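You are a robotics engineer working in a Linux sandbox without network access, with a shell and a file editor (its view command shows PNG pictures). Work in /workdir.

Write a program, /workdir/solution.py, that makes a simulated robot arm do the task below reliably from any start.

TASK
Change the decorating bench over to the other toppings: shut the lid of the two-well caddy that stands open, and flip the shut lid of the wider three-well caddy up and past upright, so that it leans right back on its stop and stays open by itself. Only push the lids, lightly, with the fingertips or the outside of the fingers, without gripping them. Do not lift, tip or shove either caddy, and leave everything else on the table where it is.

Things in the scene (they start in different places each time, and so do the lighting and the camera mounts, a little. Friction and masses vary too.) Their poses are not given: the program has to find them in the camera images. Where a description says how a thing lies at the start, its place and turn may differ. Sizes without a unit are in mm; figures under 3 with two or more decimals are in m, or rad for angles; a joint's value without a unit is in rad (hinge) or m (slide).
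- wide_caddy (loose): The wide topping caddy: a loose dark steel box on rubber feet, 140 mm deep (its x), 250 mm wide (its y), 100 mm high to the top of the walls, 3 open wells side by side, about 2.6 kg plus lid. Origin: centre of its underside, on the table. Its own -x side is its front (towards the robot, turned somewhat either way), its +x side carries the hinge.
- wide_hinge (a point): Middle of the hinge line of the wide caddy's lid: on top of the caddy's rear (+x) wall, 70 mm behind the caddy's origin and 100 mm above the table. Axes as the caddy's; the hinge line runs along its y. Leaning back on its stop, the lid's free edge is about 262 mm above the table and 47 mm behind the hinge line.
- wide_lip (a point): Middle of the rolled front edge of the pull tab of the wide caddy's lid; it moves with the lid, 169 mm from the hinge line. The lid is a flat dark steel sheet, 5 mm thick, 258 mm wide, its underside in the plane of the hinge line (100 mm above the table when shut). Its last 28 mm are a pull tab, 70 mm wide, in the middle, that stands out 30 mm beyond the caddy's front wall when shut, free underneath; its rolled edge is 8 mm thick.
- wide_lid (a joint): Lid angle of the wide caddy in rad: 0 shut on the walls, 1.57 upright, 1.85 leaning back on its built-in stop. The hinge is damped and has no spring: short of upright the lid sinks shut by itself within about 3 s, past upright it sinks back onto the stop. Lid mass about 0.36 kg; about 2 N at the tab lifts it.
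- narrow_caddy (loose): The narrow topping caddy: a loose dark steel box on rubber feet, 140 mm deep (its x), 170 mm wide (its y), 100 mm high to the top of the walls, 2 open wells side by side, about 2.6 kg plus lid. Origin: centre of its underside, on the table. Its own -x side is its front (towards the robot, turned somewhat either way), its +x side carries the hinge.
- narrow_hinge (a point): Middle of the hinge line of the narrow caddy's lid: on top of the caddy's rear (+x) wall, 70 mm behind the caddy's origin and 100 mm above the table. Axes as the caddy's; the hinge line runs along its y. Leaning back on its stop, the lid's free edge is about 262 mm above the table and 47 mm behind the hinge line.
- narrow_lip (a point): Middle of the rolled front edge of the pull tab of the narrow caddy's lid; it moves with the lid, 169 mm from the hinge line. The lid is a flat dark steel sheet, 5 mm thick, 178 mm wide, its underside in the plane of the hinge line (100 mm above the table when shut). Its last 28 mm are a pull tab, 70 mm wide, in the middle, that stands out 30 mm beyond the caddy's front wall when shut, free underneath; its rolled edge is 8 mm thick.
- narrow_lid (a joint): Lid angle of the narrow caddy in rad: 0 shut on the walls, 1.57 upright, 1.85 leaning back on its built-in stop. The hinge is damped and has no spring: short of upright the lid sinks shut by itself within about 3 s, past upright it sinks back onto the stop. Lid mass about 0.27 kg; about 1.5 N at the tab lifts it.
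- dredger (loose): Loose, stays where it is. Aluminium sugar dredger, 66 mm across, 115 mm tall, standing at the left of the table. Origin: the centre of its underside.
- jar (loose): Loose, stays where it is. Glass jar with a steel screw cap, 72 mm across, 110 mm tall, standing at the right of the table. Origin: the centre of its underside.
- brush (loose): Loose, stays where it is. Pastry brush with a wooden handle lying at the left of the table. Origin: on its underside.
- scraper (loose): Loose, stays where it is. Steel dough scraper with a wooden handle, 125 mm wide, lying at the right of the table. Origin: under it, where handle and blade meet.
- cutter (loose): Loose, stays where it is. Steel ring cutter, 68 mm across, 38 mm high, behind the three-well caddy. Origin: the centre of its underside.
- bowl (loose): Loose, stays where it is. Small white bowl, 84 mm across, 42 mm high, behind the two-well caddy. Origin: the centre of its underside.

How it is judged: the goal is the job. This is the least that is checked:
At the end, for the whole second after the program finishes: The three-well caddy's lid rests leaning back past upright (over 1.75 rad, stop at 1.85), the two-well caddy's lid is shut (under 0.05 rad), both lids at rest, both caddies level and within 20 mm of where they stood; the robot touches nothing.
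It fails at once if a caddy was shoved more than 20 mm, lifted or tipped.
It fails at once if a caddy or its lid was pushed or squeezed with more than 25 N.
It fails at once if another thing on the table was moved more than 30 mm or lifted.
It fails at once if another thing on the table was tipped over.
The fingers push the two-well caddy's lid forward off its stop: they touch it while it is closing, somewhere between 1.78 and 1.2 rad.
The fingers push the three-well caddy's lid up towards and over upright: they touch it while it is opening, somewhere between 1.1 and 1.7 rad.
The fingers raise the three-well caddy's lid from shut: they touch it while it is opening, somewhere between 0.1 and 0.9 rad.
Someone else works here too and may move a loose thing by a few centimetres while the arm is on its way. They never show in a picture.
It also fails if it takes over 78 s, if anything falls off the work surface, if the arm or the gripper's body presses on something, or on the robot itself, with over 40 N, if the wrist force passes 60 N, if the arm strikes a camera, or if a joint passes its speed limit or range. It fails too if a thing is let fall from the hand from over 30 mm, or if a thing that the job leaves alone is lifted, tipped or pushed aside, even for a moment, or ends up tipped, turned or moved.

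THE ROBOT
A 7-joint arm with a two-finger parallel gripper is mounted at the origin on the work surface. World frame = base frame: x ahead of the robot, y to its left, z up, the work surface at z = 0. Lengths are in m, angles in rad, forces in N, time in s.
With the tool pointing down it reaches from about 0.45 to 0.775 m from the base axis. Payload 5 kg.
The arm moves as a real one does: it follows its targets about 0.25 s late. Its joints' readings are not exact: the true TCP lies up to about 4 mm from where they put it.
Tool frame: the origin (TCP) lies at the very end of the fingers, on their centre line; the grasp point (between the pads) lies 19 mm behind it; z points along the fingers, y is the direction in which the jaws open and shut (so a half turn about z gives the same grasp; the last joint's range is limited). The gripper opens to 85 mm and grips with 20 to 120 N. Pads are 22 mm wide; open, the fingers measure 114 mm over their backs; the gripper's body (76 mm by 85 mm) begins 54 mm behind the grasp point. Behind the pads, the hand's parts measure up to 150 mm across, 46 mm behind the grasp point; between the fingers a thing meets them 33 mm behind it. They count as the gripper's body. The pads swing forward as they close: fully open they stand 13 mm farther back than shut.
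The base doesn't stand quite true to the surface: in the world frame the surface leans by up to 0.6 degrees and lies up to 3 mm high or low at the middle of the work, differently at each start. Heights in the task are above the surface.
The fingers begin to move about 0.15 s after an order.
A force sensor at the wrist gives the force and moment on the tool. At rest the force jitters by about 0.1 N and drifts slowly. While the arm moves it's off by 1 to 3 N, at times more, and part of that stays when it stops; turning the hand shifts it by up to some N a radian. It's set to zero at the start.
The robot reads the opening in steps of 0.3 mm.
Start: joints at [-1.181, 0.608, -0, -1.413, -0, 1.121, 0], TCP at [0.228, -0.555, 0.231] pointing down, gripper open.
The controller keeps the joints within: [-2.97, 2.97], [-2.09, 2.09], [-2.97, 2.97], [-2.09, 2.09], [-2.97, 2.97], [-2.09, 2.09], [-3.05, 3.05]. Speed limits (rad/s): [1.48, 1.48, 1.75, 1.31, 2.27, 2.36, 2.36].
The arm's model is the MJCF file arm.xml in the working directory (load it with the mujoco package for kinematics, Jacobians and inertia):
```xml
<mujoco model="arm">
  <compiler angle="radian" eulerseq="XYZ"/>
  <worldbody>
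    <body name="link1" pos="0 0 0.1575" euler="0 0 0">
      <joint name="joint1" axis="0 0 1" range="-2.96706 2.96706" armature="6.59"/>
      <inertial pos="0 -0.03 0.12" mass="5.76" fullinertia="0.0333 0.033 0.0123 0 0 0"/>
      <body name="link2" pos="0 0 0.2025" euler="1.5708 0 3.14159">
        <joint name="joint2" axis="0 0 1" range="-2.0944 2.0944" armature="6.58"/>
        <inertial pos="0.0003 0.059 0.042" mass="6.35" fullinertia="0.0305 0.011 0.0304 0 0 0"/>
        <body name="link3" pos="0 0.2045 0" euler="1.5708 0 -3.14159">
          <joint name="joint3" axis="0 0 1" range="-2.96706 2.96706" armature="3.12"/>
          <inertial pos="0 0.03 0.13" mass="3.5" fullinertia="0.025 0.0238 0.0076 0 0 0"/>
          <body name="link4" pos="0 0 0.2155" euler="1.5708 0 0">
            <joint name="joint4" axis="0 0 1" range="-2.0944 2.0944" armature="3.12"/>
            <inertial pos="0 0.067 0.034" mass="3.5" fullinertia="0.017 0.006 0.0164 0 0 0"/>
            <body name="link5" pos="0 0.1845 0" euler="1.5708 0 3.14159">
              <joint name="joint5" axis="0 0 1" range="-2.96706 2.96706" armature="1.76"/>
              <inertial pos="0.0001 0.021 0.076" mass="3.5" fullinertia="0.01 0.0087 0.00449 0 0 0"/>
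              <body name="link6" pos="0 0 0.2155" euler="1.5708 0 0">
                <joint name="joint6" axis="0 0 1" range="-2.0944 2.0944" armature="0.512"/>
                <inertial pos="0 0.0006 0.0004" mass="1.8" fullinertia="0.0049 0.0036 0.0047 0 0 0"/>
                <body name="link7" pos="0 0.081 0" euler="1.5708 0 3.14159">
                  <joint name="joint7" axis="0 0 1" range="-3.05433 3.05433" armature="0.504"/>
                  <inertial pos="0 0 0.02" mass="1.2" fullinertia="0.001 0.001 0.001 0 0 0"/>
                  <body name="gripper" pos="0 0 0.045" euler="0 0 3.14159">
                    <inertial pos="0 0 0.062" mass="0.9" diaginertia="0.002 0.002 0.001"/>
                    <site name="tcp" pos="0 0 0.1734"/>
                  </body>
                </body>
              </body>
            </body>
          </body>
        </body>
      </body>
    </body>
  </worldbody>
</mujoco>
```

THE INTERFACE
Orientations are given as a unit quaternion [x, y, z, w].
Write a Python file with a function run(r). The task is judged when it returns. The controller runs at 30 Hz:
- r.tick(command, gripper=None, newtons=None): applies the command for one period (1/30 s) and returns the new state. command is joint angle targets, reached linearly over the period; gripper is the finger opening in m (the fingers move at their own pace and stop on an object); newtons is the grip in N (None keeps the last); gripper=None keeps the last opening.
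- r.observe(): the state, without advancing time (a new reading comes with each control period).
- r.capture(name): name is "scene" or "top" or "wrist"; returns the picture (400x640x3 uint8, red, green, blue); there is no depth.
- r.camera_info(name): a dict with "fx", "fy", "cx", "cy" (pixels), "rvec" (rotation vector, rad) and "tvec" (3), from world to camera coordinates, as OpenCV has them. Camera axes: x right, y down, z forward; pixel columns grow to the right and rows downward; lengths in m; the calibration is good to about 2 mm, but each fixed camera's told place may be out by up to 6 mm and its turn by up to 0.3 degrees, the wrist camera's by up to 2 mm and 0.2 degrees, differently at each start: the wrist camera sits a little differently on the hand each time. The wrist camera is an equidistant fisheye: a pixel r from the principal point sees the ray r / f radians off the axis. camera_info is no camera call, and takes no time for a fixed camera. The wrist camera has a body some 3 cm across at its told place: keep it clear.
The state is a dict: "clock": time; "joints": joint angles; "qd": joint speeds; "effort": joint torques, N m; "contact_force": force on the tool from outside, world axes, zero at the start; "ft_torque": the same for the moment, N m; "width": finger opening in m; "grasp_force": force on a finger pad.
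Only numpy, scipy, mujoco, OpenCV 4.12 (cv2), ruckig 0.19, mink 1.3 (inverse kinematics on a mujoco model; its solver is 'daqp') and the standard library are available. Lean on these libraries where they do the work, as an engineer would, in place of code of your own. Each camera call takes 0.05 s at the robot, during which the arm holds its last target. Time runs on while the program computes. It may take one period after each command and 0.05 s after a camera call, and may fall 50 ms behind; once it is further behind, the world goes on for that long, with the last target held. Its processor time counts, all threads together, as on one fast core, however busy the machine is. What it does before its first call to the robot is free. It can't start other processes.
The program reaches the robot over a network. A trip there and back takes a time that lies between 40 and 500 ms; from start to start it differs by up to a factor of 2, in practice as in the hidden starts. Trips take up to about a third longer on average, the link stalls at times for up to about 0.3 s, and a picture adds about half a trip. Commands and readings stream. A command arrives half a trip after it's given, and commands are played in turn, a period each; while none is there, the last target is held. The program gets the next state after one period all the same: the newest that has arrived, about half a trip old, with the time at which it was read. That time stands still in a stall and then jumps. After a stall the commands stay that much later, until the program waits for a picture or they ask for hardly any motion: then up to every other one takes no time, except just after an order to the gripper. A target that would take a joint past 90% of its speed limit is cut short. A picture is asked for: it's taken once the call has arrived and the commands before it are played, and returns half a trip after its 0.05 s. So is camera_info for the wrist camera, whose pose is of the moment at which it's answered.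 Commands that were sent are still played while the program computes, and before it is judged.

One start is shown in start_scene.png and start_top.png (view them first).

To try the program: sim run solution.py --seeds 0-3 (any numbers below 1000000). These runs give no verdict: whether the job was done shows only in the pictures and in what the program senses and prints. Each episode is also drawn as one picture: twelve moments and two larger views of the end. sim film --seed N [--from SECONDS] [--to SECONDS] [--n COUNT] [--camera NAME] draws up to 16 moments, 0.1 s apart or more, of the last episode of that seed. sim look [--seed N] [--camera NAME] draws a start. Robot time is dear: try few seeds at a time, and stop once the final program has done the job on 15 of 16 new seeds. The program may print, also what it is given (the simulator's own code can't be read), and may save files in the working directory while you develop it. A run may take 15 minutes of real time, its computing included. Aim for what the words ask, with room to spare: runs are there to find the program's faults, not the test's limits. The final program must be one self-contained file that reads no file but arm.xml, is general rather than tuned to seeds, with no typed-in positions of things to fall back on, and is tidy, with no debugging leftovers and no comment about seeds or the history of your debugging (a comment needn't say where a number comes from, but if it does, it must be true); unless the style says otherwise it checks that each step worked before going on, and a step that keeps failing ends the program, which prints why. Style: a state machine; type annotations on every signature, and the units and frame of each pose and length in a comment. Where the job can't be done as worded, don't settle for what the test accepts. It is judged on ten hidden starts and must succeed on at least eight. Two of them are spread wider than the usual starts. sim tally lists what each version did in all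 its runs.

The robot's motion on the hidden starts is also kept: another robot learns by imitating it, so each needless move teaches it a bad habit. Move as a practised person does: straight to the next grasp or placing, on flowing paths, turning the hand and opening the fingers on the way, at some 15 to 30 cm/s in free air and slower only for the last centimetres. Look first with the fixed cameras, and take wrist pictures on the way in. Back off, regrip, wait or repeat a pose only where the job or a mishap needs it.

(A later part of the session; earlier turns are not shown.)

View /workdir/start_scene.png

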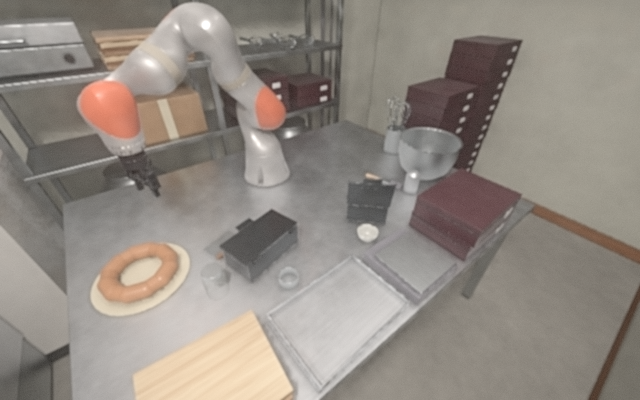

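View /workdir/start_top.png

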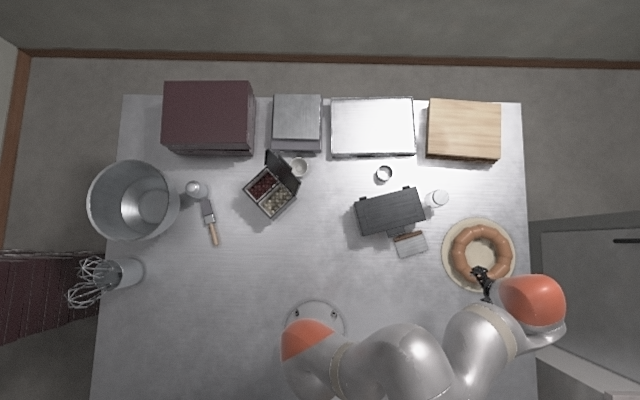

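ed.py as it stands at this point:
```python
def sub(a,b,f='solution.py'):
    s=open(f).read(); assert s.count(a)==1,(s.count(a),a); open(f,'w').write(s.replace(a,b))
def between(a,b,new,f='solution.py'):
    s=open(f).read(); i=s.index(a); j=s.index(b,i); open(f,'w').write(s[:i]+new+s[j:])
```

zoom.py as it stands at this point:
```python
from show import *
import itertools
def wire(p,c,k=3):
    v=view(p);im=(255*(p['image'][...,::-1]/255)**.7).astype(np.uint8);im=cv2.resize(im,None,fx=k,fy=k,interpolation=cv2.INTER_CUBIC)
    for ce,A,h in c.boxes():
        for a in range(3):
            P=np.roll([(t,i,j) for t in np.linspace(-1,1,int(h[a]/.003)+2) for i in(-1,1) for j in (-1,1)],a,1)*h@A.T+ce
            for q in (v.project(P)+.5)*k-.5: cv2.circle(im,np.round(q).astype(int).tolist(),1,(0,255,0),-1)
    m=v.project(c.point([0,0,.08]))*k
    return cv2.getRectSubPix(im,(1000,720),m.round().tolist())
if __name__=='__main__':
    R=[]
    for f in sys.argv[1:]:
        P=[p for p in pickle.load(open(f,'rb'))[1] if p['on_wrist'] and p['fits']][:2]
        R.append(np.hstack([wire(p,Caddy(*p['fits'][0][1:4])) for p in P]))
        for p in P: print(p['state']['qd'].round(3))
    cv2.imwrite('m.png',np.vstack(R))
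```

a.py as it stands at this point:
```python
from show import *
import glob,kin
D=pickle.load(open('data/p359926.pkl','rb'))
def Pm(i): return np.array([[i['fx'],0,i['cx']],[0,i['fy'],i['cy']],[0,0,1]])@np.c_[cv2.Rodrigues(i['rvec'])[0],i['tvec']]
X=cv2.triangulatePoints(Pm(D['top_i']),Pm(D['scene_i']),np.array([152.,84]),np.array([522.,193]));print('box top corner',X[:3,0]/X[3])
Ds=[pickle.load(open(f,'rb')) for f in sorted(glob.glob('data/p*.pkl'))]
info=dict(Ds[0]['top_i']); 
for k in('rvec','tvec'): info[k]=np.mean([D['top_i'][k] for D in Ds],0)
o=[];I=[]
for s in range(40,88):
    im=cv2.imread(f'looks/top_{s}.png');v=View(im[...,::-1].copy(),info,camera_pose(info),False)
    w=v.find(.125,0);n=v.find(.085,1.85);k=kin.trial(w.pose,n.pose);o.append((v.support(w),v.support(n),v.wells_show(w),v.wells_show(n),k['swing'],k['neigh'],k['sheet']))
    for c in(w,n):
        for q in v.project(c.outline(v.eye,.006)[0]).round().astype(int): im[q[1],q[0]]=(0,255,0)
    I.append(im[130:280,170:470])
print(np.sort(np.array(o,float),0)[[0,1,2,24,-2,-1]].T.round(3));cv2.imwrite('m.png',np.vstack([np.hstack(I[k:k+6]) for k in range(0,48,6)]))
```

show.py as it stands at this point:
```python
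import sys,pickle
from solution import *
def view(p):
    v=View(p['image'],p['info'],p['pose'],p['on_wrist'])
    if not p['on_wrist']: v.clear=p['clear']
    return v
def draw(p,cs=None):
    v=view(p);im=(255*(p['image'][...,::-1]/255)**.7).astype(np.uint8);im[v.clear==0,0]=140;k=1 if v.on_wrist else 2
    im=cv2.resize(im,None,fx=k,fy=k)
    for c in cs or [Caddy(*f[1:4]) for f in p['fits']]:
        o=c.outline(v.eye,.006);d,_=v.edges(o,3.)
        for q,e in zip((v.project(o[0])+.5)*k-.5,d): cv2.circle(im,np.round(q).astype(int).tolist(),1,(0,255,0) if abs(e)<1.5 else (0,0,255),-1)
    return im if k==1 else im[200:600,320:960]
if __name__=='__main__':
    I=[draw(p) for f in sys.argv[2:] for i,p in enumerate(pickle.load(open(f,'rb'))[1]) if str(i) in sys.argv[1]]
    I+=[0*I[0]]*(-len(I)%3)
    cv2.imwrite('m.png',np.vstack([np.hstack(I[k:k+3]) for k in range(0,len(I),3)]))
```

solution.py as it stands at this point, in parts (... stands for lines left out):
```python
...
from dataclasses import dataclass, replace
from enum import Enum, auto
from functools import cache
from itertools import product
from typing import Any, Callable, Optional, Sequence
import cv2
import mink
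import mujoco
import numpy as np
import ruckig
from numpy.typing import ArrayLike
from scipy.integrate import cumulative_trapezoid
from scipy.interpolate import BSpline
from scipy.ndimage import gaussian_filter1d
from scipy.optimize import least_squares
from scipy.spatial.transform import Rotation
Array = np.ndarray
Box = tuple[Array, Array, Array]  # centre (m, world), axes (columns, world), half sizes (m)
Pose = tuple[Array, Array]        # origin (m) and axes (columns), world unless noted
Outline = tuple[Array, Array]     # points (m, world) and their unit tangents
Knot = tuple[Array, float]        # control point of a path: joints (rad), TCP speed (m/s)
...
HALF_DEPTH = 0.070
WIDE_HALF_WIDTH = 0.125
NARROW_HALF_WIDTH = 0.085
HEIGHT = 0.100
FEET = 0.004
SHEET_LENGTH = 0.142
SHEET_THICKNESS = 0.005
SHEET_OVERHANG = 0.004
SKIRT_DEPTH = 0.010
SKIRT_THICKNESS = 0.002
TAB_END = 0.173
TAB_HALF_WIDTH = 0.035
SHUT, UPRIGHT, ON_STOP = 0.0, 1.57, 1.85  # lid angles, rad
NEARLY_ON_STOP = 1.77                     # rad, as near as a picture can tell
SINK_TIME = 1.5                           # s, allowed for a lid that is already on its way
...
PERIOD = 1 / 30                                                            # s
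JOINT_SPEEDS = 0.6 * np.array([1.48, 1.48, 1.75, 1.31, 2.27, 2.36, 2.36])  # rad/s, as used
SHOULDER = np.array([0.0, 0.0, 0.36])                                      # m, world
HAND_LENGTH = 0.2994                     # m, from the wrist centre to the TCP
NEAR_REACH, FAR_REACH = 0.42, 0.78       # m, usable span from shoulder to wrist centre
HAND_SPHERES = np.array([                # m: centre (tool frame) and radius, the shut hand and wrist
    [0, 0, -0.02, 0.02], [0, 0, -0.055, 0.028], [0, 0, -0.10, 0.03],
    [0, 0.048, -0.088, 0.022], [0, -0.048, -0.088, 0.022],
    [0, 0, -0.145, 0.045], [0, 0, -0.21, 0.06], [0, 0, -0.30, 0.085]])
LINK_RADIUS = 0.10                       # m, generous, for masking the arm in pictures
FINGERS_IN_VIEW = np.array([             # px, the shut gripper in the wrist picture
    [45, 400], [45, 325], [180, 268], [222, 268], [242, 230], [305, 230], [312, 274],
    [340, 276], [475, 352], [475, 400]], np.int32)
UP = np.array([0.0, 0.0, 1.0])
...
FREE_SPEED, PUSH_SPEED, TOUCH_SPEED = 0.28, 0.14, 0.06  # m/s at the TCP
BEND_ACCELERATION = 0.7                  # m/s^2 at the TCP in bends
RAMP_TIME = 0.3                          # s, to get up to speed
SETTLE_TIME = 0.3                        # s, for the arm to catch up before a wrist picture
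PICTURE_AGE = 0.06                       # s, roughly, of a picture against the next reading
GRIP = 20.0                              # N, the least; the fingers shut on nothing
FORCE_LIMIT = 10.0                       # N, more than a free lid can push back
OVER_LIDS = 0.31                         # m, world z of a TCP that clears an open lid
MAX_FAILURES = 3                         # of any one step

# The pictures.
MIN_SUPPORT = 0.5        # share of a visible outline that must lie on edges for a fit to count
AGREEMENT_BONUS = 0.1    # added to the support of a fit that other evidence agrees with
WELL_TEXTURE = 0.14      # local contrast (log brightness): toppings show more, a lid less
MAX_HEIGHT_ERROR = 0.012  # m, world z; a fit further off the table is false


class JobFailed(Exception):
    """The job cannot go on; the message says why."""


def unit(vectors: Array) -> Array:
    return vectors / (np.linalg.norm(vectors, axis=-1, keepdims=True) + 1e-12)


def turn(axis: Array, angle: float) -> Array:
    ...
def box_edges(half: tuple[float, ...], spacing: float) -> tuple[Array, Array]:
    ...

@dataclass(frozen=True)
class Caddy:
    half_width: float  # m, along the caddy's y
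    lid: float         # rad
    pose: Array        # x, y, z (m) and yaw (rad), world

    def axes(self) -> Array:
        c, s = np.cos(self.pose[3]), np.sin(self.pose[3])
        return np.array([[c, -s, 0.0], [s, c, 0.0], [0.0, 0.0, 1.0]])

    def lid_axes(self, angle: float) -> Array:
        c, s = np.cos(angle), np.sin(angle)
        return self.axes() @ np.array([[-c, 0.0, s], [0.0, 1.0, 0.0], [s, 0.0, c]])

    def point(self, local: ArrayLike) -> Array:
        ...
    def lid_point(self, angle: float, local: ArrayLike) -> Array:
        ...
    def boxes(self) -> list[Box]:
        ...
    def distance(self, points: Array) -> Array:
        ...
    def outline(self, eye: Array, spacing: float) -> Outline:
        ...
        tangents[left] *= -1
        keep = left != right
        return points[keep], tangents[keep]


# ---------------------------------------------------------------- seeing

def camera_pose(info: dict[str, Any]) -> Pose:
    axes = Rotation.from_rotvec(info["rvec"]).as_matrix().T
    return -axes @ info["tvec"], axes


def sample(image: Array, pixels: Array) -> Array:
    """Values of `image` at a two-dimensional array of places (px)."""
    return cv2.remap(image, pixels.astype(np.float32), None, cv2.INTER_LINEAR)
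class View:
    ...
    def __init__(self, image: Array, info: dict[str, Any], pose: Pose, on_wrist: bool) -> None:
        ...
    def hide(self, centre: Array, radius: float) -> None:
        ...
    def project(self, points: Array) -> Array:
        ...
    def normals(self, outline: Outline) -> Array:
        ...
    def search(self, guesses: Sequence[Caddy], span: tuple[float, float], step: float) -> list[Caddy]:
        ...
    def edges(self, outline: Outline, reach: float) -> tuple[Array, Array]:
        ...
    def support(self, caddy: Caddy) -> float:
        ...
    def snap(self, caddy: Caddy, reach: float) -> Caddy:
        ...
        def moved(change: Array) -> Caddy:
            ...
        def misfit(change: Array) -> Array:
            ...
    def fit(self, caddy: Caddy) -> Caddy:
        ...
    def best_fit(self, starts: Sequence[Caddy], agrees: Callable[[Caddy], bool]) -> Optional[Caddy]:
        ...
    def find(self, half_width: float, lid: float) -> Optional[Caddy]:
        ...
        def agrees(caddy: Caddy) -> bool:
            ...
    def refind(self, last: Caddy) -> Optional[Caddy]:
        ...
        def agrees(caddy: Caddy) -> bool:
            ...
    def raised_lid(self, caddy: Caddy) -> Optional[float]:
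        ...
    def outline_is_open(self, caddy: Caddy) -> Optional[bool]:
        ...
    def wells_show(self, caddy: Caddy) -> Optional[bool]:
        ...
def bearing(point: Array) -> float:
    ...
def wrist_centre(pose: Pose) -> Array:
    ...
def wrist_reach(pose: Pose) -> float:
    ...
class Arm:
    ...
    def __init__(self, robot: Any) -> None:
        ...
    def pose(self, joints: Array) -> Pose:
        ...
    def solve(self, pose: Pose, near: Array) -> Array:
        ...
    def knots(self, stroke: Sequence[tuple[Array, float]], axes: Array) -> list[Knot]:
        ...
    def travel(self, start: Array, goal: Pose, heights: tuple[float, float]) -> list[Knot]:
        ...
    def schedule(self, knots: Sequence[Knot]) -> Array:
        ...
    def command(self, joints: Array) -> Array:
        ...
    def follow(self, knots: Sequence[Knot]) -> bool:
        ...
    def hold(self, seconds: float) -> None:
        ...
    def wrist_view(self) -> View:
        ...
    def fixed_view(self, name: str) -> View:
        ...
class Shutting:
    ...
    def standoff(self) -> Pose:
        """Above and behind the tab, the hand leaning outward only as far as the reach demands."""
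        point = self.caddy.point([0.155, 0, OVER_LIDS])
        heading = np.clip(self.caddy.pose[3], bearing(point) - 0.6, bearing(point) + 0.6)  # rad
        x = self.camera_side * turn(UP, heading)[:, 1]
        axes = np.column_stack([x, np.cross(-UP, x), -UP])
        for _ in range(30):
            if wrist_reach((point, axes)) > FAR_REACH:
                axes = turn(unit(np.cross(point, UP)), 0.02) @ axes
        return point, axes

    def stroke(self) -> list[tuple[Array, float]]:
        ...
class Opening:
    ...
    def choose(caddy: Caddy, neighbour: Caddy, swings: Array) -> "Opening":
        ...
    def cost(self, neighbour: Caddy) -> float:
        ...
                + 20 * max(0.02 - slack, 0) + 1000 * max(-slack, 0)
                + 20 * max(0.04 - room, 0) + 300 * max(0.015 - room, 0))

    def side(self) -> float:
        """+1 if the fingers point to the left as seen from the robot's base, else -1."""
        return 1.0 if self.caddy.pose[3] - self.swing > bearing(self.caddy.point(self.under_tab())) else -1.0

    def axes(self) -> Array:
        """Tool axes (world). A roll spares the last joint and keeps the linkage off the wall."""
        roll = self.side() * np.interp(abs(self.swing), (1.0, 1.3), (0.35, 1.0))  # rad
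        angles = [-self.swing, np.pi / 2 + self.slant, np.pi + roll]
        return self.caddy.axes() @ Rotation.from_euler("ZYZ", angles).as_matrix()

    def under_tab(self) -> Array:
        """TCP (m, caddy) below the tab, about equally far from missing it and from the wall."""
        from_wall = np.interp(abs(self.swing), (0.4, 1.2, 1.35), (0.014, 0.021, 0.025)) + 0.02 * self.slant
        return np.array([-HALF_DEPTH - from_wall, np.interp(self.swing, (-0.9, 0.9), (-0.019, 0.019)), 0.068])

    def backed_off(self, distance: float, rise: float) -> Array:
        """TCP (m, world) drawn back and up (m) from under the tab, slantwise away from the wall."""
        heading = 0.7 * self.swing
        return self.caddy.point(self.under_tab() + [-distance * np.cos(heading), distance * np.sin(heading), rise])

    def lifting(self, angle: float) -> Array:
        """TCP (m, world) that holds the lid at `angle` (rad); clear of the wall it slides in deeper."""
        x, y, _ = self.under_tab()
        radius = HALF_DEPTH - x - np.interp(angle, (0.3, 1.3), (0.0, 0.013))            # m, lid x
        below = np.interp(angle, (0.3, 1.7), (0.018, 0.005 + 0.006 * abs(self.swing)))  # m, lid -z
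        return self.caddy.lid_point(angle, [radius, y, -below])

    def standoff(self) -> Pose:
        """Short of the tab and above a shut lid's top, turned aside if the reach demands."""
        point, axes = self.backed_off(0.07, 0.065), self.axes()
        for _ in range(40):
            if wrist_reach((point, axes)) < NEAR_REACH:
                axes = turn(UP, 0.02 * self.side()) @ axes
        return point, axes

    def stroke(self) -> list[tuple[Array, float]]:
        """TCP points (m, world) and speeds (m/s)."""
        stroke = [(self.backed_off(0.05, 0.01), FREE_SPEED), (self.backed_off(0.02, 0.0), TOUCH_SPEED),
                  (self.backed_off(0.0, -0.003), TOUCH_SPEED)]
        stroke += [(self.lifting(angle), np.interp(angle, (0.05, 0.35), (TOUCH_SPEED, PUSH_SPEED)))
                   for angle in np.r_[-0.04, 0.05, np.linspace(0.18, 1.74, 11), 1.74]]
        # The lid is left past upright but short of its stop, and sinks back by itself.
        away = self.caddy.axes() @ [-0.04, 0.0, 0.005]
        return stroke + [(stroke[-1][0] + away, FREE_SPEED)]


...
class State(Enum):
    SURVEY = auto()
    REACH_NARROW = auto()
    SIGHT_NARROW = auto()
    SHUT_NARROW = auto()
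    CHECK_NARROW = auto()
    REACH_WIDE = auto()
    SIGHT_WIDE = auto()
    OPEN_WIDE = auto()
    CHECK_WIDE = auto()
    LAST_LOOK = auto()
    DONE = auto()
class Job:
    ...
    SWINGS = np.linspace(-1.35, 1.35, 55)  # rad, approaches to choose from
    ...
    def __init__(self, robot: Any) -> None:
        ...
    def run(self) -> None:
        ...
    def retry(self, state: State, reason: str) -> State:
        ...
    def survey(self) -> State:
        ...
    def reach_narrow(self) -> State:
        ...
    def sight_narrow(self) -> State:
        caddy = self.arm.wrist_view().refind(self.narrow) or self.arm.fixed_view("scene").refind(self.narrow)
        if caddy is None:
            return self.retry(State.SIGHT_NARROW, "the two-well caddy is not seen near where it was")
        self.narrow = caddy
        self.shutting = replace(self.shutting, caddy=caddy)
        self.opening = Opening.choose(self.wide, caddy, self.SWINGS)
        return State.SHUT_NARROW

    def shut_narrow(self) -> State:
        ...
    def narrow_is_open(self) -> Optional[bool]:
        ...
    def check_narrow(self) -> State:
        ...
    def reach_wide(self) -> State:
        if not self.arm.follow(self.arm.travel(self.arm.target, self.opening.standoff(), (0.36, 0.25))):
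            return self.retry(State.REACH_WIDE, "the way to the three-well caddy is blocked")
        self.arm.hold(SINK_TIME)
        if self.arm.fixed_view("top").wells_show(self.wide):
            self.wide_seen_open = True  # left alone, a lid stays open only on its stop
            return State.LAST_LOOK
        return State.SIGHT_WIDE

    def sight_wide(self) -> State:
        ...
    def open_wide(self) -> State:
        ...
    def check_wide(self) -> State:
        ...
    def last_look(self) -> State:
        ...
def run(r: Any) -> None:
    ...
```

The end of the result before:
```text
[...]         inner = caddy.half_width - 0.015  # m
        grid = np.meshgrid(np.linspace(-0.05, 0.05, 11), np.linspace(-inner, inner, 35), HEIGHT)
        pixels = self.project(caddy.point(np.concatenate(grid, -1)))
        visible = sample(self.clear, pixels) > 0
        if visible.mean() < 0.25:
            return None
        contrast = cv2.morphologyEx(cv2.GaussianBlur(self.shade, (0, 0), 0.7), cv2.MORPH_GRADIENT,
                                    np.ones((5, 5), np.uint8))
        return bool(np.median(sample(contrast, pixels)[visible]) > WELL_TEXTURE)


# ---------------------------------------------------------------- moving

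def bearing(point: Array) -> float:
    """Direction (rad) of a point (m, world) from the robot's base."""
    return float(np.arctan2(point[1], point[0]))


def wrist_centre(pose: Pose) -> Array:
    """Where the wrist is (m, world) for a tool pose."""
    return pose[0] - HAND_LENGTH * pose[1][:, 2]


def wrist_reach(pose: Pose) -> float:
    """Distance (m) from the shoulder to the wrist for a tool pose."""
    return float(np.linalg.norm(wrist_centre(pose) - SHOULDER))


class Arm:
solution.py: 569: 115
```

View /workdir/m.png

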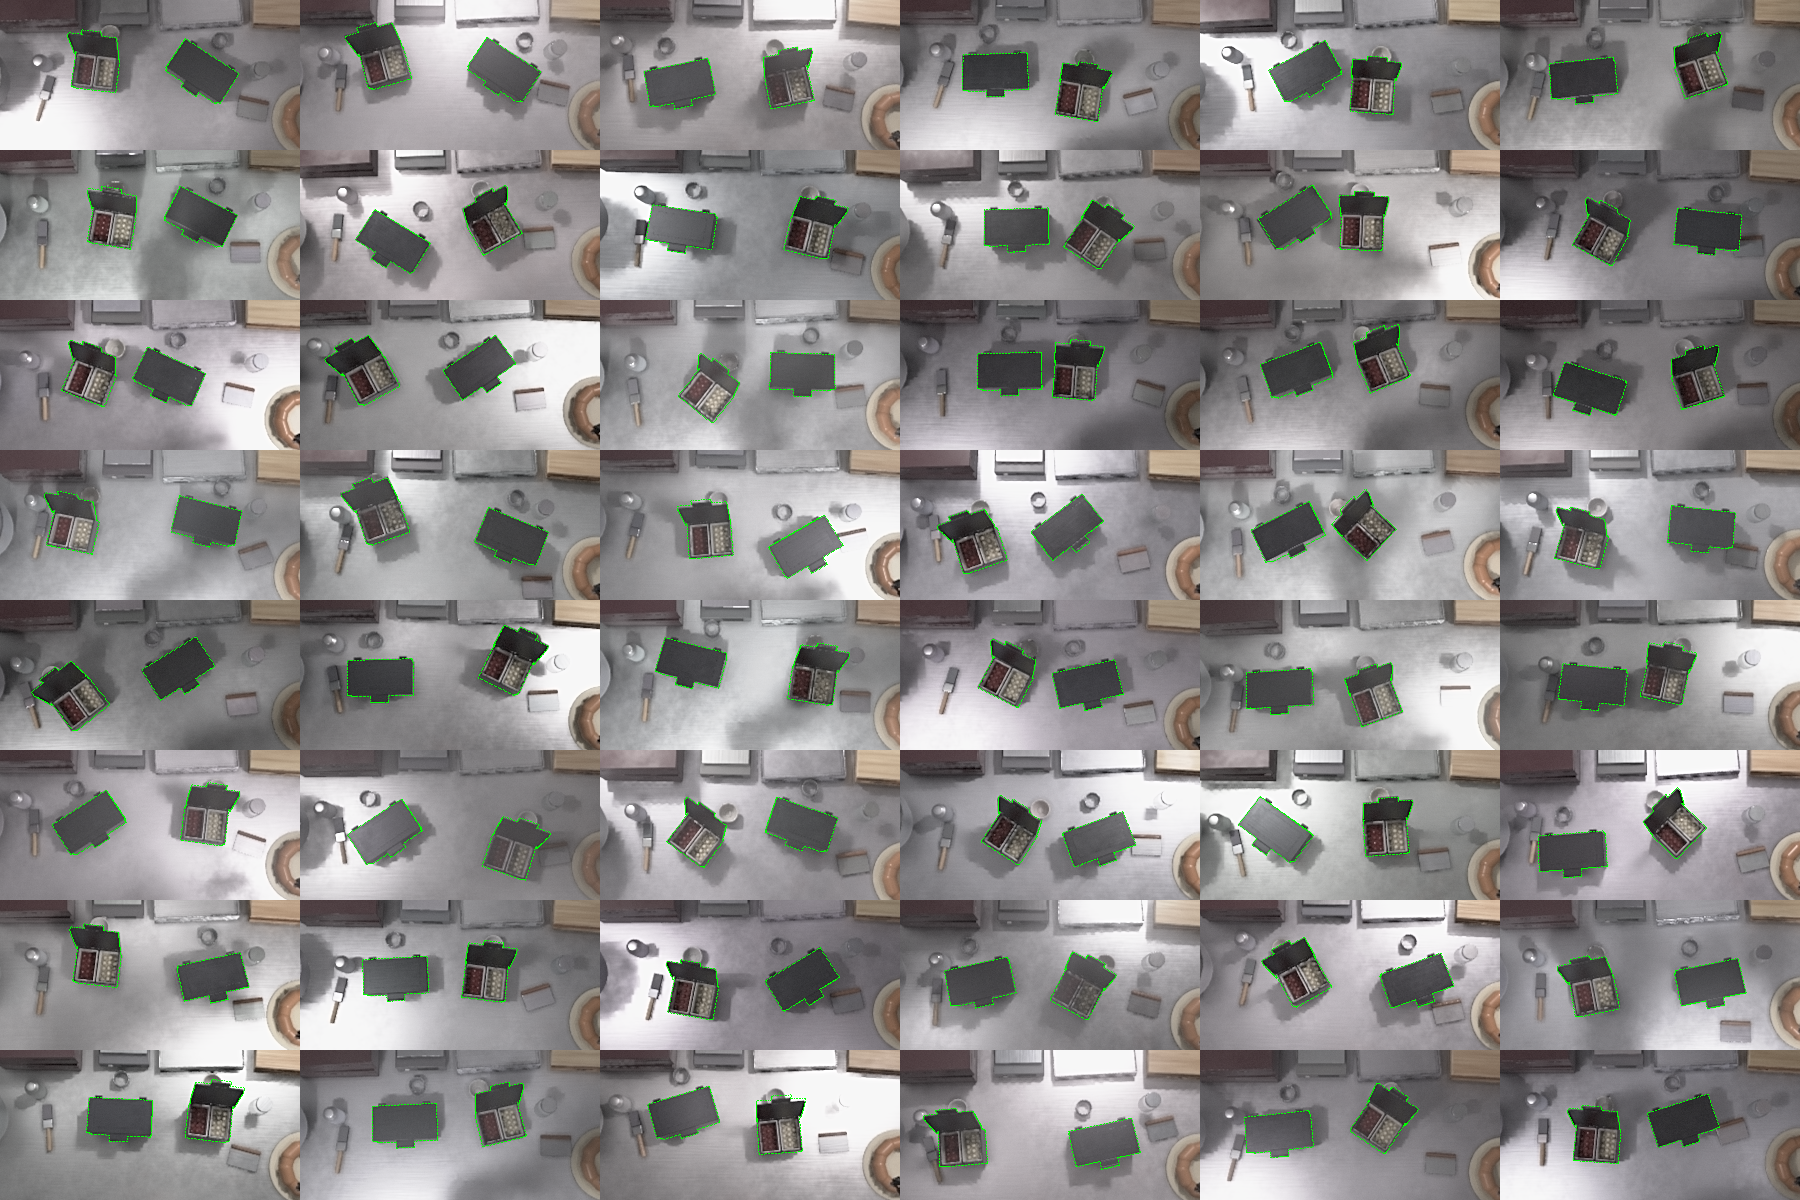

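```bash
cd /workdir; export OMP_NUM_THREADS=1 OPENBLAS_NUM_THREADS=1; python - <<'E'
from ed import *
sub('''        radius = HALF_DEPTH - x - np.interp(angle, (0.3, 1.3), (0.0, 0.013))            # m, lid x
''','''        deeper = np.interp(abs(self.swing), (1.1, 1.35), (0.013, 0.008))                # m, lid -x
        radius = HALF_DEPTH - x - np.interp(angle, (0.4, 1.3), (0.0, deeper))           # m, lid x
''')
sub('''        if not self.arm.follow(self.arm.travel(self.arm.target, self.opening.standoff(), (0.36, 0.25))):''','''        """Come back for another try, over the top of a lid that may be sinking."""
        heights = (0.36, 0.25)  # m, world z
        if not self.arm.follow(self.arm.travel(self.arm.target, self.opening.standoff(), heights)):''')
sub('''        caddy = self.arm.wrist_view().refind(self.narrow) or self.arm.fixed_view("scene").refind(self.narrow)
''','''        caddy = (self.arm.wrist_view().refind(self.narrow)
                 or self.arm.fixed_view("scene").refind(self.narrow))
''')
sub("self.backed_off(0.07, 0.065), self.axes()","self.backed_off(0.07, 0.065), self.axes()  # m, world")
sub("self.caddy.point([0.155, 0, OVER_LIDS])","self.caddy.point([0.155, 0, OVER_LIDS])  # m, caddy to world")
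sub("@ [-0.04, 0.0, 0.005]","@ [-0.04, 0.0, 0.005]  # m, caddy to world")
sub('''        return np.array([-HALF_DEPTH - from_wall, np.interp(self.swing, (-0.9, 0.9), (-0.019, 0.019)), 0.068])''','''        aside = np.interp(self.swing, (-0.9, 0.9), (-0.019, 0.019))
        return np.array([-HALF_DEPTH - from_wall, aside, 0.068])''')
between("MIN_SUPPORT = 0.5","\n\nclass JobFailed",'''MIN_SUPPORT = 0.5         # share of a visible outline that must lie on edges for a fit to count
AGREEMENT_BONUS = 0.1     # added to the support of a fit that other evidence agrees with
WELL_TEXTURE = 0.14       # local contrast (log brightness): toppings show more, a lid less
MAX_HEIGHT_ERROR = 0.012  # m, world z; a fit further off the table is false
''')
sub('''def camera_pose(info: dict[str, Any]) -> Pose:
''','''def camera_pose(info: dict[str, Any]) -> Pose:
    """A camera's place (m) and axes in the world."""
''')
E
awk 'length>110{print FNR": "$0}' solution.py; python kin.py 300 | head -14; cat solution.py rec.txt > dev.py; for s in 44 50 71 74; do sim run dev.py --seeds $s; done
```

```text
571:         return self.caddy.point(self.under_tab() + [-distance * np.cos(heading), distance * np.sin(heading), rise])
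swing [-1.2  -1.05 -0.85  0.    0.75  1.05  1.35] [70, 77, 169, 215]
slant [0.44 0.44 0.44 0.44 0.57 0.7  0.7 ] [190, 198, 203, 253]
cl0 [0.04  0.042 0.043 0.048 0.061 0.076 0.079] [178, 213, 54, 79]
cl1 [0.021 0.024 0.03  0.044 0.071 0.09  0.099] [114, 237, 261, 254]
wall [0.011 0.012 0.014 0.016 0.019 0.02  0.022] [49, 149, 200, 253]
neigh [0.    0.02  0.049 0.307 0.449 0.531 0.566] [59, 141, 285, 225]
sheet [0.009 0.014 0.021 0.041 0.049 0.05  0.05 ] [215, 77, 18, 284]
deepN [0.018 0.022 0.022 0.026 0.026 0.034 0.042] [73, 0, 43, 6]
deepW [0.013 0.013 0.014 0.018 0.025 0.025 0.03 ] [36, 243, 296, 59]
minN [1.011 1.044 1.088 1.182 1.231 1.243 1.255] [109, 174, 158, 258]
maxW [1.697 1.704 1.712 1.726 1.74  1.745 1.757] [74, 256, 50, 59]
drop [0. 0. 0. 0. 0. 0. 0.] [0, 1, 298, 299]
qd [0.392 0.434 0.487 0.6   0.601 0.601 0.601] [277, 131, 241, 8]
qdd [1.874 1.961 2.244 2.999 4.512 4.744 6.331] [89, 258, 63, 189]
seed 44: ran (14.67 s, 0.69 s of it while the program computed)
  peaks (forces smoothed over 0.04 s; joint_speed as a share of its limit): {'wrist_N': 2.29, 'joint_speed': 0.6}
  printed:
    t0.21 fixed W lid 0.00 sup 0.86 [0.5434 0.1551 0.     0.4737]
    t0.21 fixed N lid 1.85 sup 0.88 [ 0.4394 -0.111   0.     -0.1047]
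    t3.78 wrist N lid 1.85 sup 0.87 [ 0.4356 -0.1074  0.     -0.1085]
    t8.36 wrist W lid 0.00 sup 0.70 [ 0.5404  0.16   -0.0018  0.4815]
    swing 1.30 slant 0.44 shut True
    angle 1.8249999999999977
    Done: the two-well caddy is shut and the three-well caddy stands open.
    data/r2187811.pkl
seed 44 drawn, picture: /workdir/pics/film_26_44.png
1 run
seed 50: ran (14.64 s, 0.66 s of it while the program computed)
  peaks (forces smoothed over 0.04 s; joint_speed as a share of its limit): {'wrist_N': 2.54, 'joint_speed': 0.6}
  printed:
    t0.17 fixed W lid 0.00 sup 0.89 [0.5352 0.1803 0.     0.5779]
    t0.17 fixed N lid 1.85 sup 0.86 [ 0.478  -0.0865  0.     -0.0526]
    t3.92 wrist N lid 1.85 sup 0.91 [ 0.4821 -0.0791  0.     -0.0496]
    t8.43 wrist W lid 0.00 sup 0.75 [0.5354 0.1972 0.0037 0.5931]
    swing 1.35 slant 0.44 shut True
    angle 1.8499999999999976
    Done: the two-well caddy is shut and the three-well caddy stands open.
    data/r2187988.pkl
seed 50 drawn, picture: /workdir/pics/film_27_50.png
1 run
seed 71: ran (13.92 s, 0.69 s of it while the program computed)
  peaks (forces smoothed over 0.04 s; joint_speed as a share of its limit): {'wrist_N': 2.07, 'joint_speed': 0.52}
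  printed:
    t0.14 fixed W lid 0.00 sup 0.93 [0.4769 0.2544 0.     0.5841]
    t0.14 fixed N lid 1.85 sup 0.83 [ 0.3732 -0.2445  0.     -0.3334]
    t3.02 wrist N lid 1.85 sup 0.78 [ 0.3791 -0.2449  0.     -0.3342]
    t7.58 wrist W lid 0.00 sup 0.86 [ 0.4788  0.2575 -0.0073  0.5908]
    swing -1.05 slant 0.57 shut False
    angle 1.8249999999999977
    Done: the two-well caddy is shut and the three-well caddy stands open.
    data/r2188138.pkl
seed 71 drawn, picture: /workdir/pics/film_28_71.png
1 run
seed 74: ran (15.35 s, 0.79 s of it while the program computed)
  peaks (forces smoothed over 0.04 s; joint_speed as a share of its limit): {'wrist_N': 3.09, 'joint_speed': 0.59}
  printed:
    t0.18 fixed W lid 0.00 sup 0.83 [ 0.505   0.2568  0.     -0.6138]
    t0.18 fixed N lid 1.85 sup 0.91 [ 0.4784 -0.1854  0.      0.0971]
    t3.83 wrist N lid 1.85 sup 0.84 [ 0.4816 -0.1728  0.      0.0861]
    t9.07 wrist W lid 0.00 sup 0.87 [ 0.5109  0.2653 -0.0001 -0.5962]
    swing 0.00 slant 0.44 shut True
    angle 1.8499999999999976
    Done: the two-well caddy is shut and the three-well caddy stands open.
    data/r2188323.pkl
seed 74 drawn, picture: /workdir/pics/film_29_74.png
1 run
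```

```bash
cd /workdir; cat > a.py <<'E'
from zoom import *
R=[]
for f in ('2187811','2187988','2188138','2188323'):
    P=pickle.load(open(f'data/r{f}.pkl','rb'))[1];p=[p for p in P if p['on_wrist']][1];R.append(wire(p,Caddy(*p['fits'][0][1:4]),2)[100:620,50:950])
    N=Caddy(*P[1]['fits'][0][1:4])
    for p in P:
        if .7<p['pose'][0][2]<1: v=view(p);print(f,[round(v.support(v.fit(replace(N,lid=l))),2) for l in (0,1.85)]);S=draw(p,[replace(N,lid=0)])
cv2.imwrite('m.png',np.vstack([np.hstack(R[:2]),np.hstack(R[2:]),np.pad(S,((0,0),(0,1160),(0,0)))]))
E
python a.py
```

View /workdir/m.png

```text
2188138 [0.46, 0.42]
```

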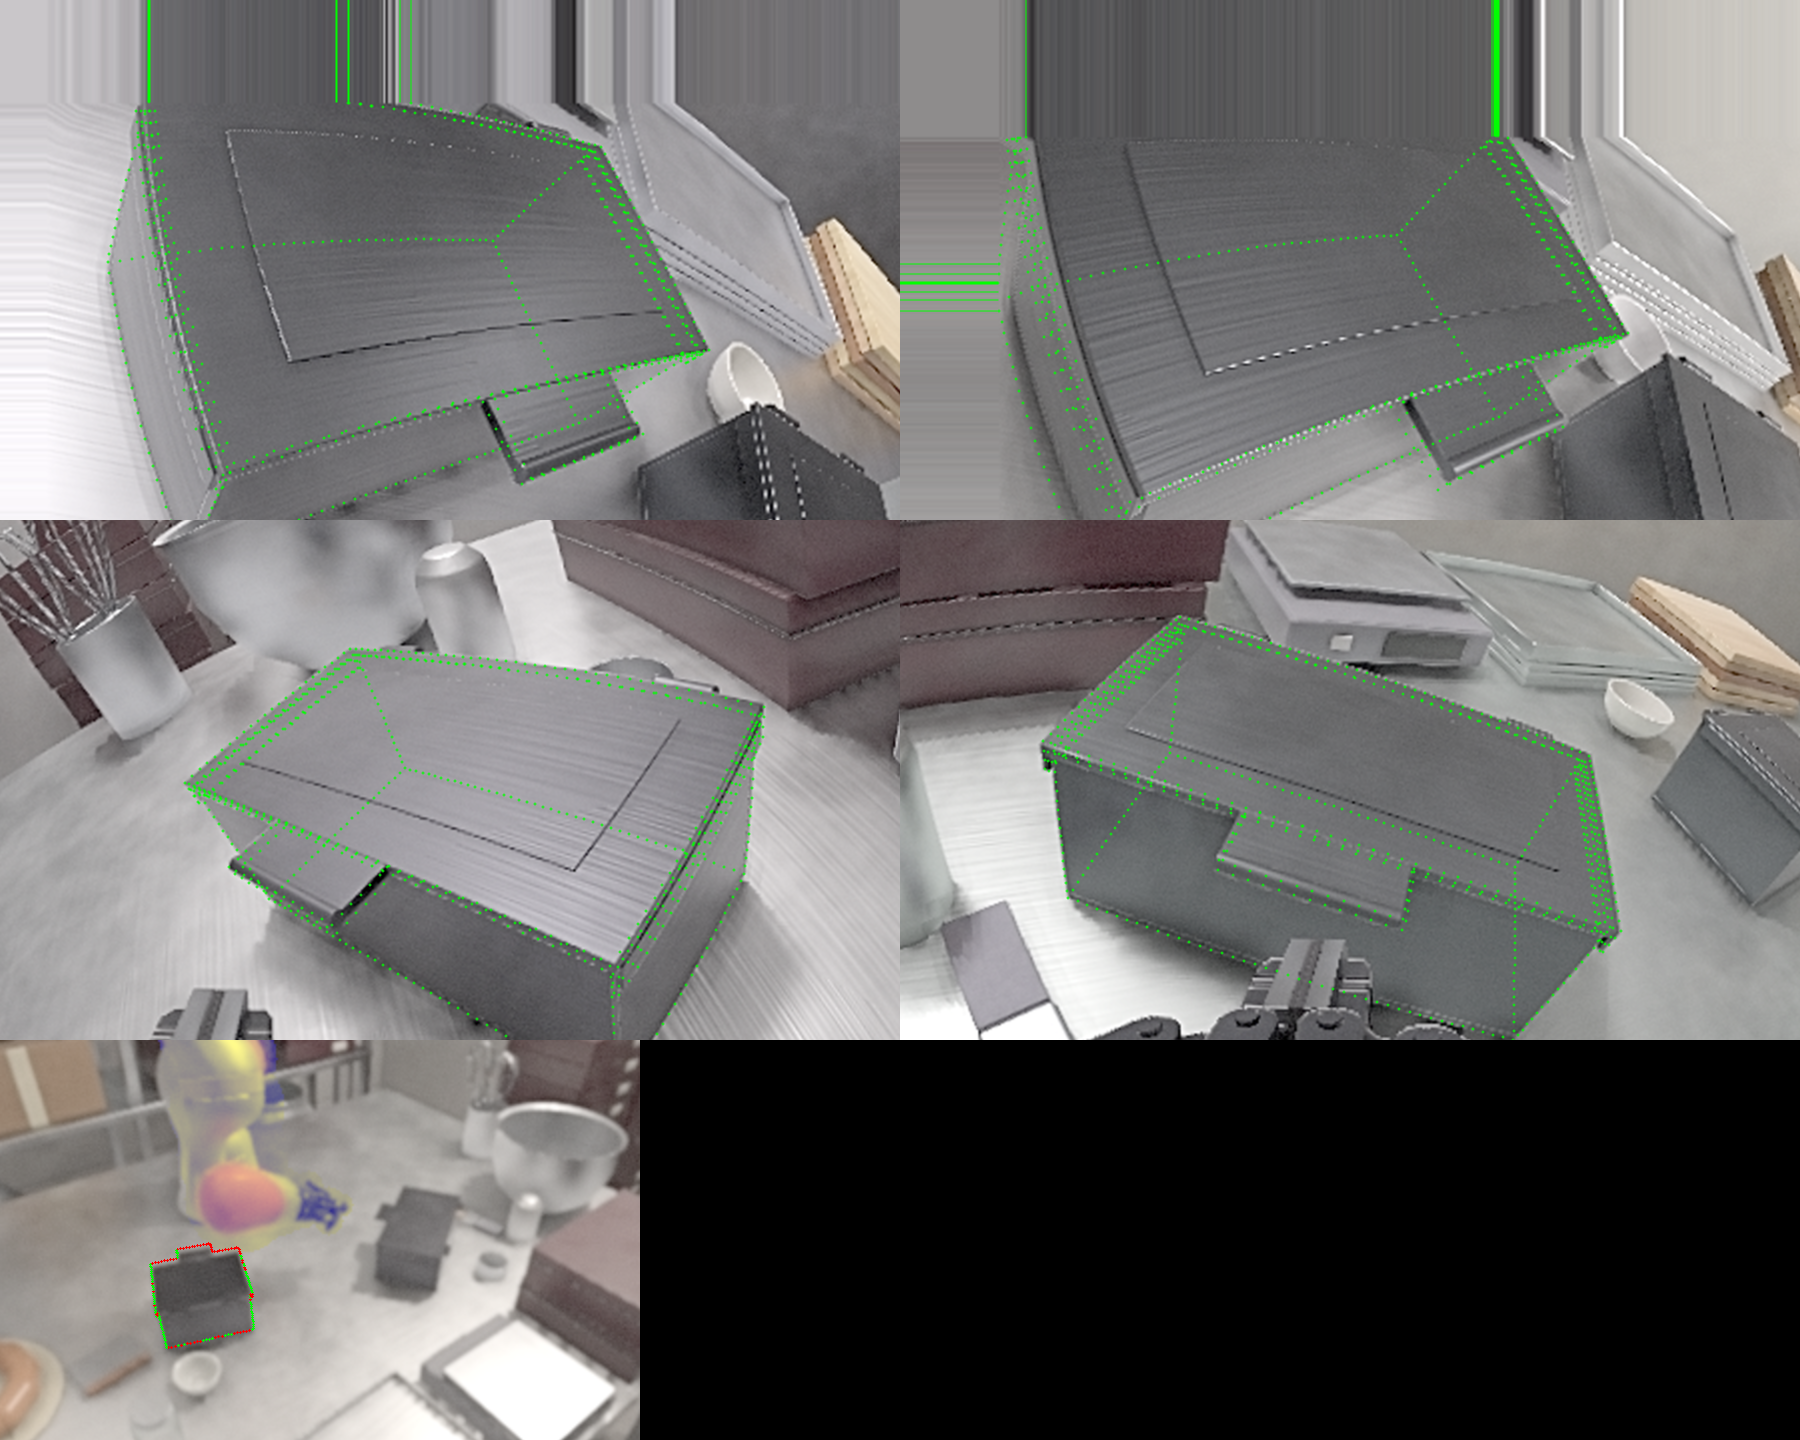

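```bash
cd /workdir; export OMP_NUM_THREADS=1 OPENBLAS_NUM_THREADS=1; python - <<'E'
from ed import *
sub('''    def axes(self) -> Array:
        """Tool axes (world). A roll spares the last joint and keeps the linkage off the wall."""
        roll = self.side() * np.interp(abs(self.swing), (1.0, 1.3), (0.35, 1.0))  # rad
''','''    def axes(self, max_roll: float = 1.0) -> Array:
        """Tool axes (world). A roll (rad) spares the last joint and keeps the linkage off the wall."""
        roll = self.side() * min(np.interp(abs(self.swing), (1.0, 1.3), (0.35, 1.0)), max_roll)
''')
sub('''        """Short of the tab and above a shut lid's top, turned aside if the reach demands."""''','''        """Short of the tab and above the lid, the whole caddy in view; turned aside if reach demands."""''')
sub("self.backed_off(0.07, 0.065), self.axes()","self.backed_off(0.07, 0.065), self.axes(max_roll=0.5)")
sub('''        heading = 0.7 * self.swing
        return self.caddy.point(self.under_tab() + [-distance * np.cos(heading), distance * np.sin(heading), rise])''','''        back = np.array([-np.cos(0.7 * self.swing), np.sin(0.7 * self.swing), 0.0])  # caddy frame
        return self.caddy.point(self.under_tab() + distance * back + rise * UP)''')
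E
python kin.py 300; cat solution.py rec.txt > dev.py; sim run dev.py --seeds 50; python show.py 1345 $(ls -t data/r*.pkl | head -1)
```

View /workdir/m.png

```text
swing [-1.2  -1.05 -0.85  0.    0.75  1.05  1.35] [70, 77, 169, 215]
slant [0.44 0.44 0.44 0.44 0.57 0.7  0.7 ] [190, 198, 203, 253]
cl0 [0.04  0.042 0.043 0.048 0.061 0.076 0.079] [178, 213, 54, 79]
cl1 [0.021 0.024 0.03  0.044 0.071 0.09  0.099] [114, 237, 261, 254]
wall [0.011 0.012 0.014 0.016 0.019 0.02  0.022] [49, 149, 200, 253]
neigh [0.    0.02  0.049 0.307 0.449 0.531 0.566] [59, 141, 285, 225]
sheet [0.009 0.014 0.021 0.041 0.049 0.05  0.05 ] [215, 77, 18, 284]
deepN [0.018 0.022 0.022 0.026 0.026 0.034 0.042] [73, 0, 43, 6]
deepW [0.013 0.013 0.014 0.018 0.025 0.025 0.03 ] [36, 243, 296, 59]
minN [1.011 1.044 1.088 1.182 1.231 1.243 1.255] [109, 174, 158, 258]
maxW [1.697 1.704 1.712 1.726 1.74  1.745 1.757] [74, 256, 50, 59]
drop [0. 0. 0. 0. 0. 0. 0.] [0, 1, 298, 299]
qd [0.392 0.434 0.487 0.6   0.601 0.601 0.601] [277, 131, 241, 8]
qdd [1.874 1.961 2.244 2.999 4.512 4.715 6.331] [89, 258, 63, 189]
T [ 9.9   10.297 10.867 11.8   13.433 14.301 15.033] [269, 16, 61, 290]
q3 [0. 0. 0. 0. 0. 0. 0.] [170, 7, 267, 80]
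q4 [1.413 1.56  1.809 2.003 2.05  2.065 2.067] [249, 40, 20, 8]
q5 [0.89  1.086 1.198 1.42  1.638 1.805 1.967] [296, 200, 149, 256]
q6 [1.252 1.264 1.291 1.409 1.539 1.579 1.703] [115, 22, 135, 299]
q7 [2.039 2.179 2.317 2.557 2.593 2.613 2.629] [249, 116, 143, 149]
seed 50: ran (14.73 s, 0.68 s of it while the program computed)
  peaks (forces smoothed over 0.04 s; joint_speed as a share of its limit): {'wrist_N': 2.46, 'joint_speed': 0.6}
  printed:
    t0.17 fixed W lid 0.00 sup 0.89 [0.5352 0.1803 0.     0.5779]
    t0.17 fixed N lid 1.85 sup 0.86 [ 0.478  -0.0865  0.     -0.0526]
    t3.92 wrist N lid 1.85 sup 0.91 [ 0.4821 -0.0791  0.     -0.0496]
    t8.43 wrist W lid 0.00 sup 0.92 [0.5385 0.1927 0.0008 0.5893]
    swing 1.35 slant 0.44 shut True
    angle 1.8499999999999976
    Done: the two-well caddy is shut and the three-well caddy stands open.
    data/r2189533.pkl
seed 50 drawn, picture: /workdir/pics/film_30_50.png
1 run
```

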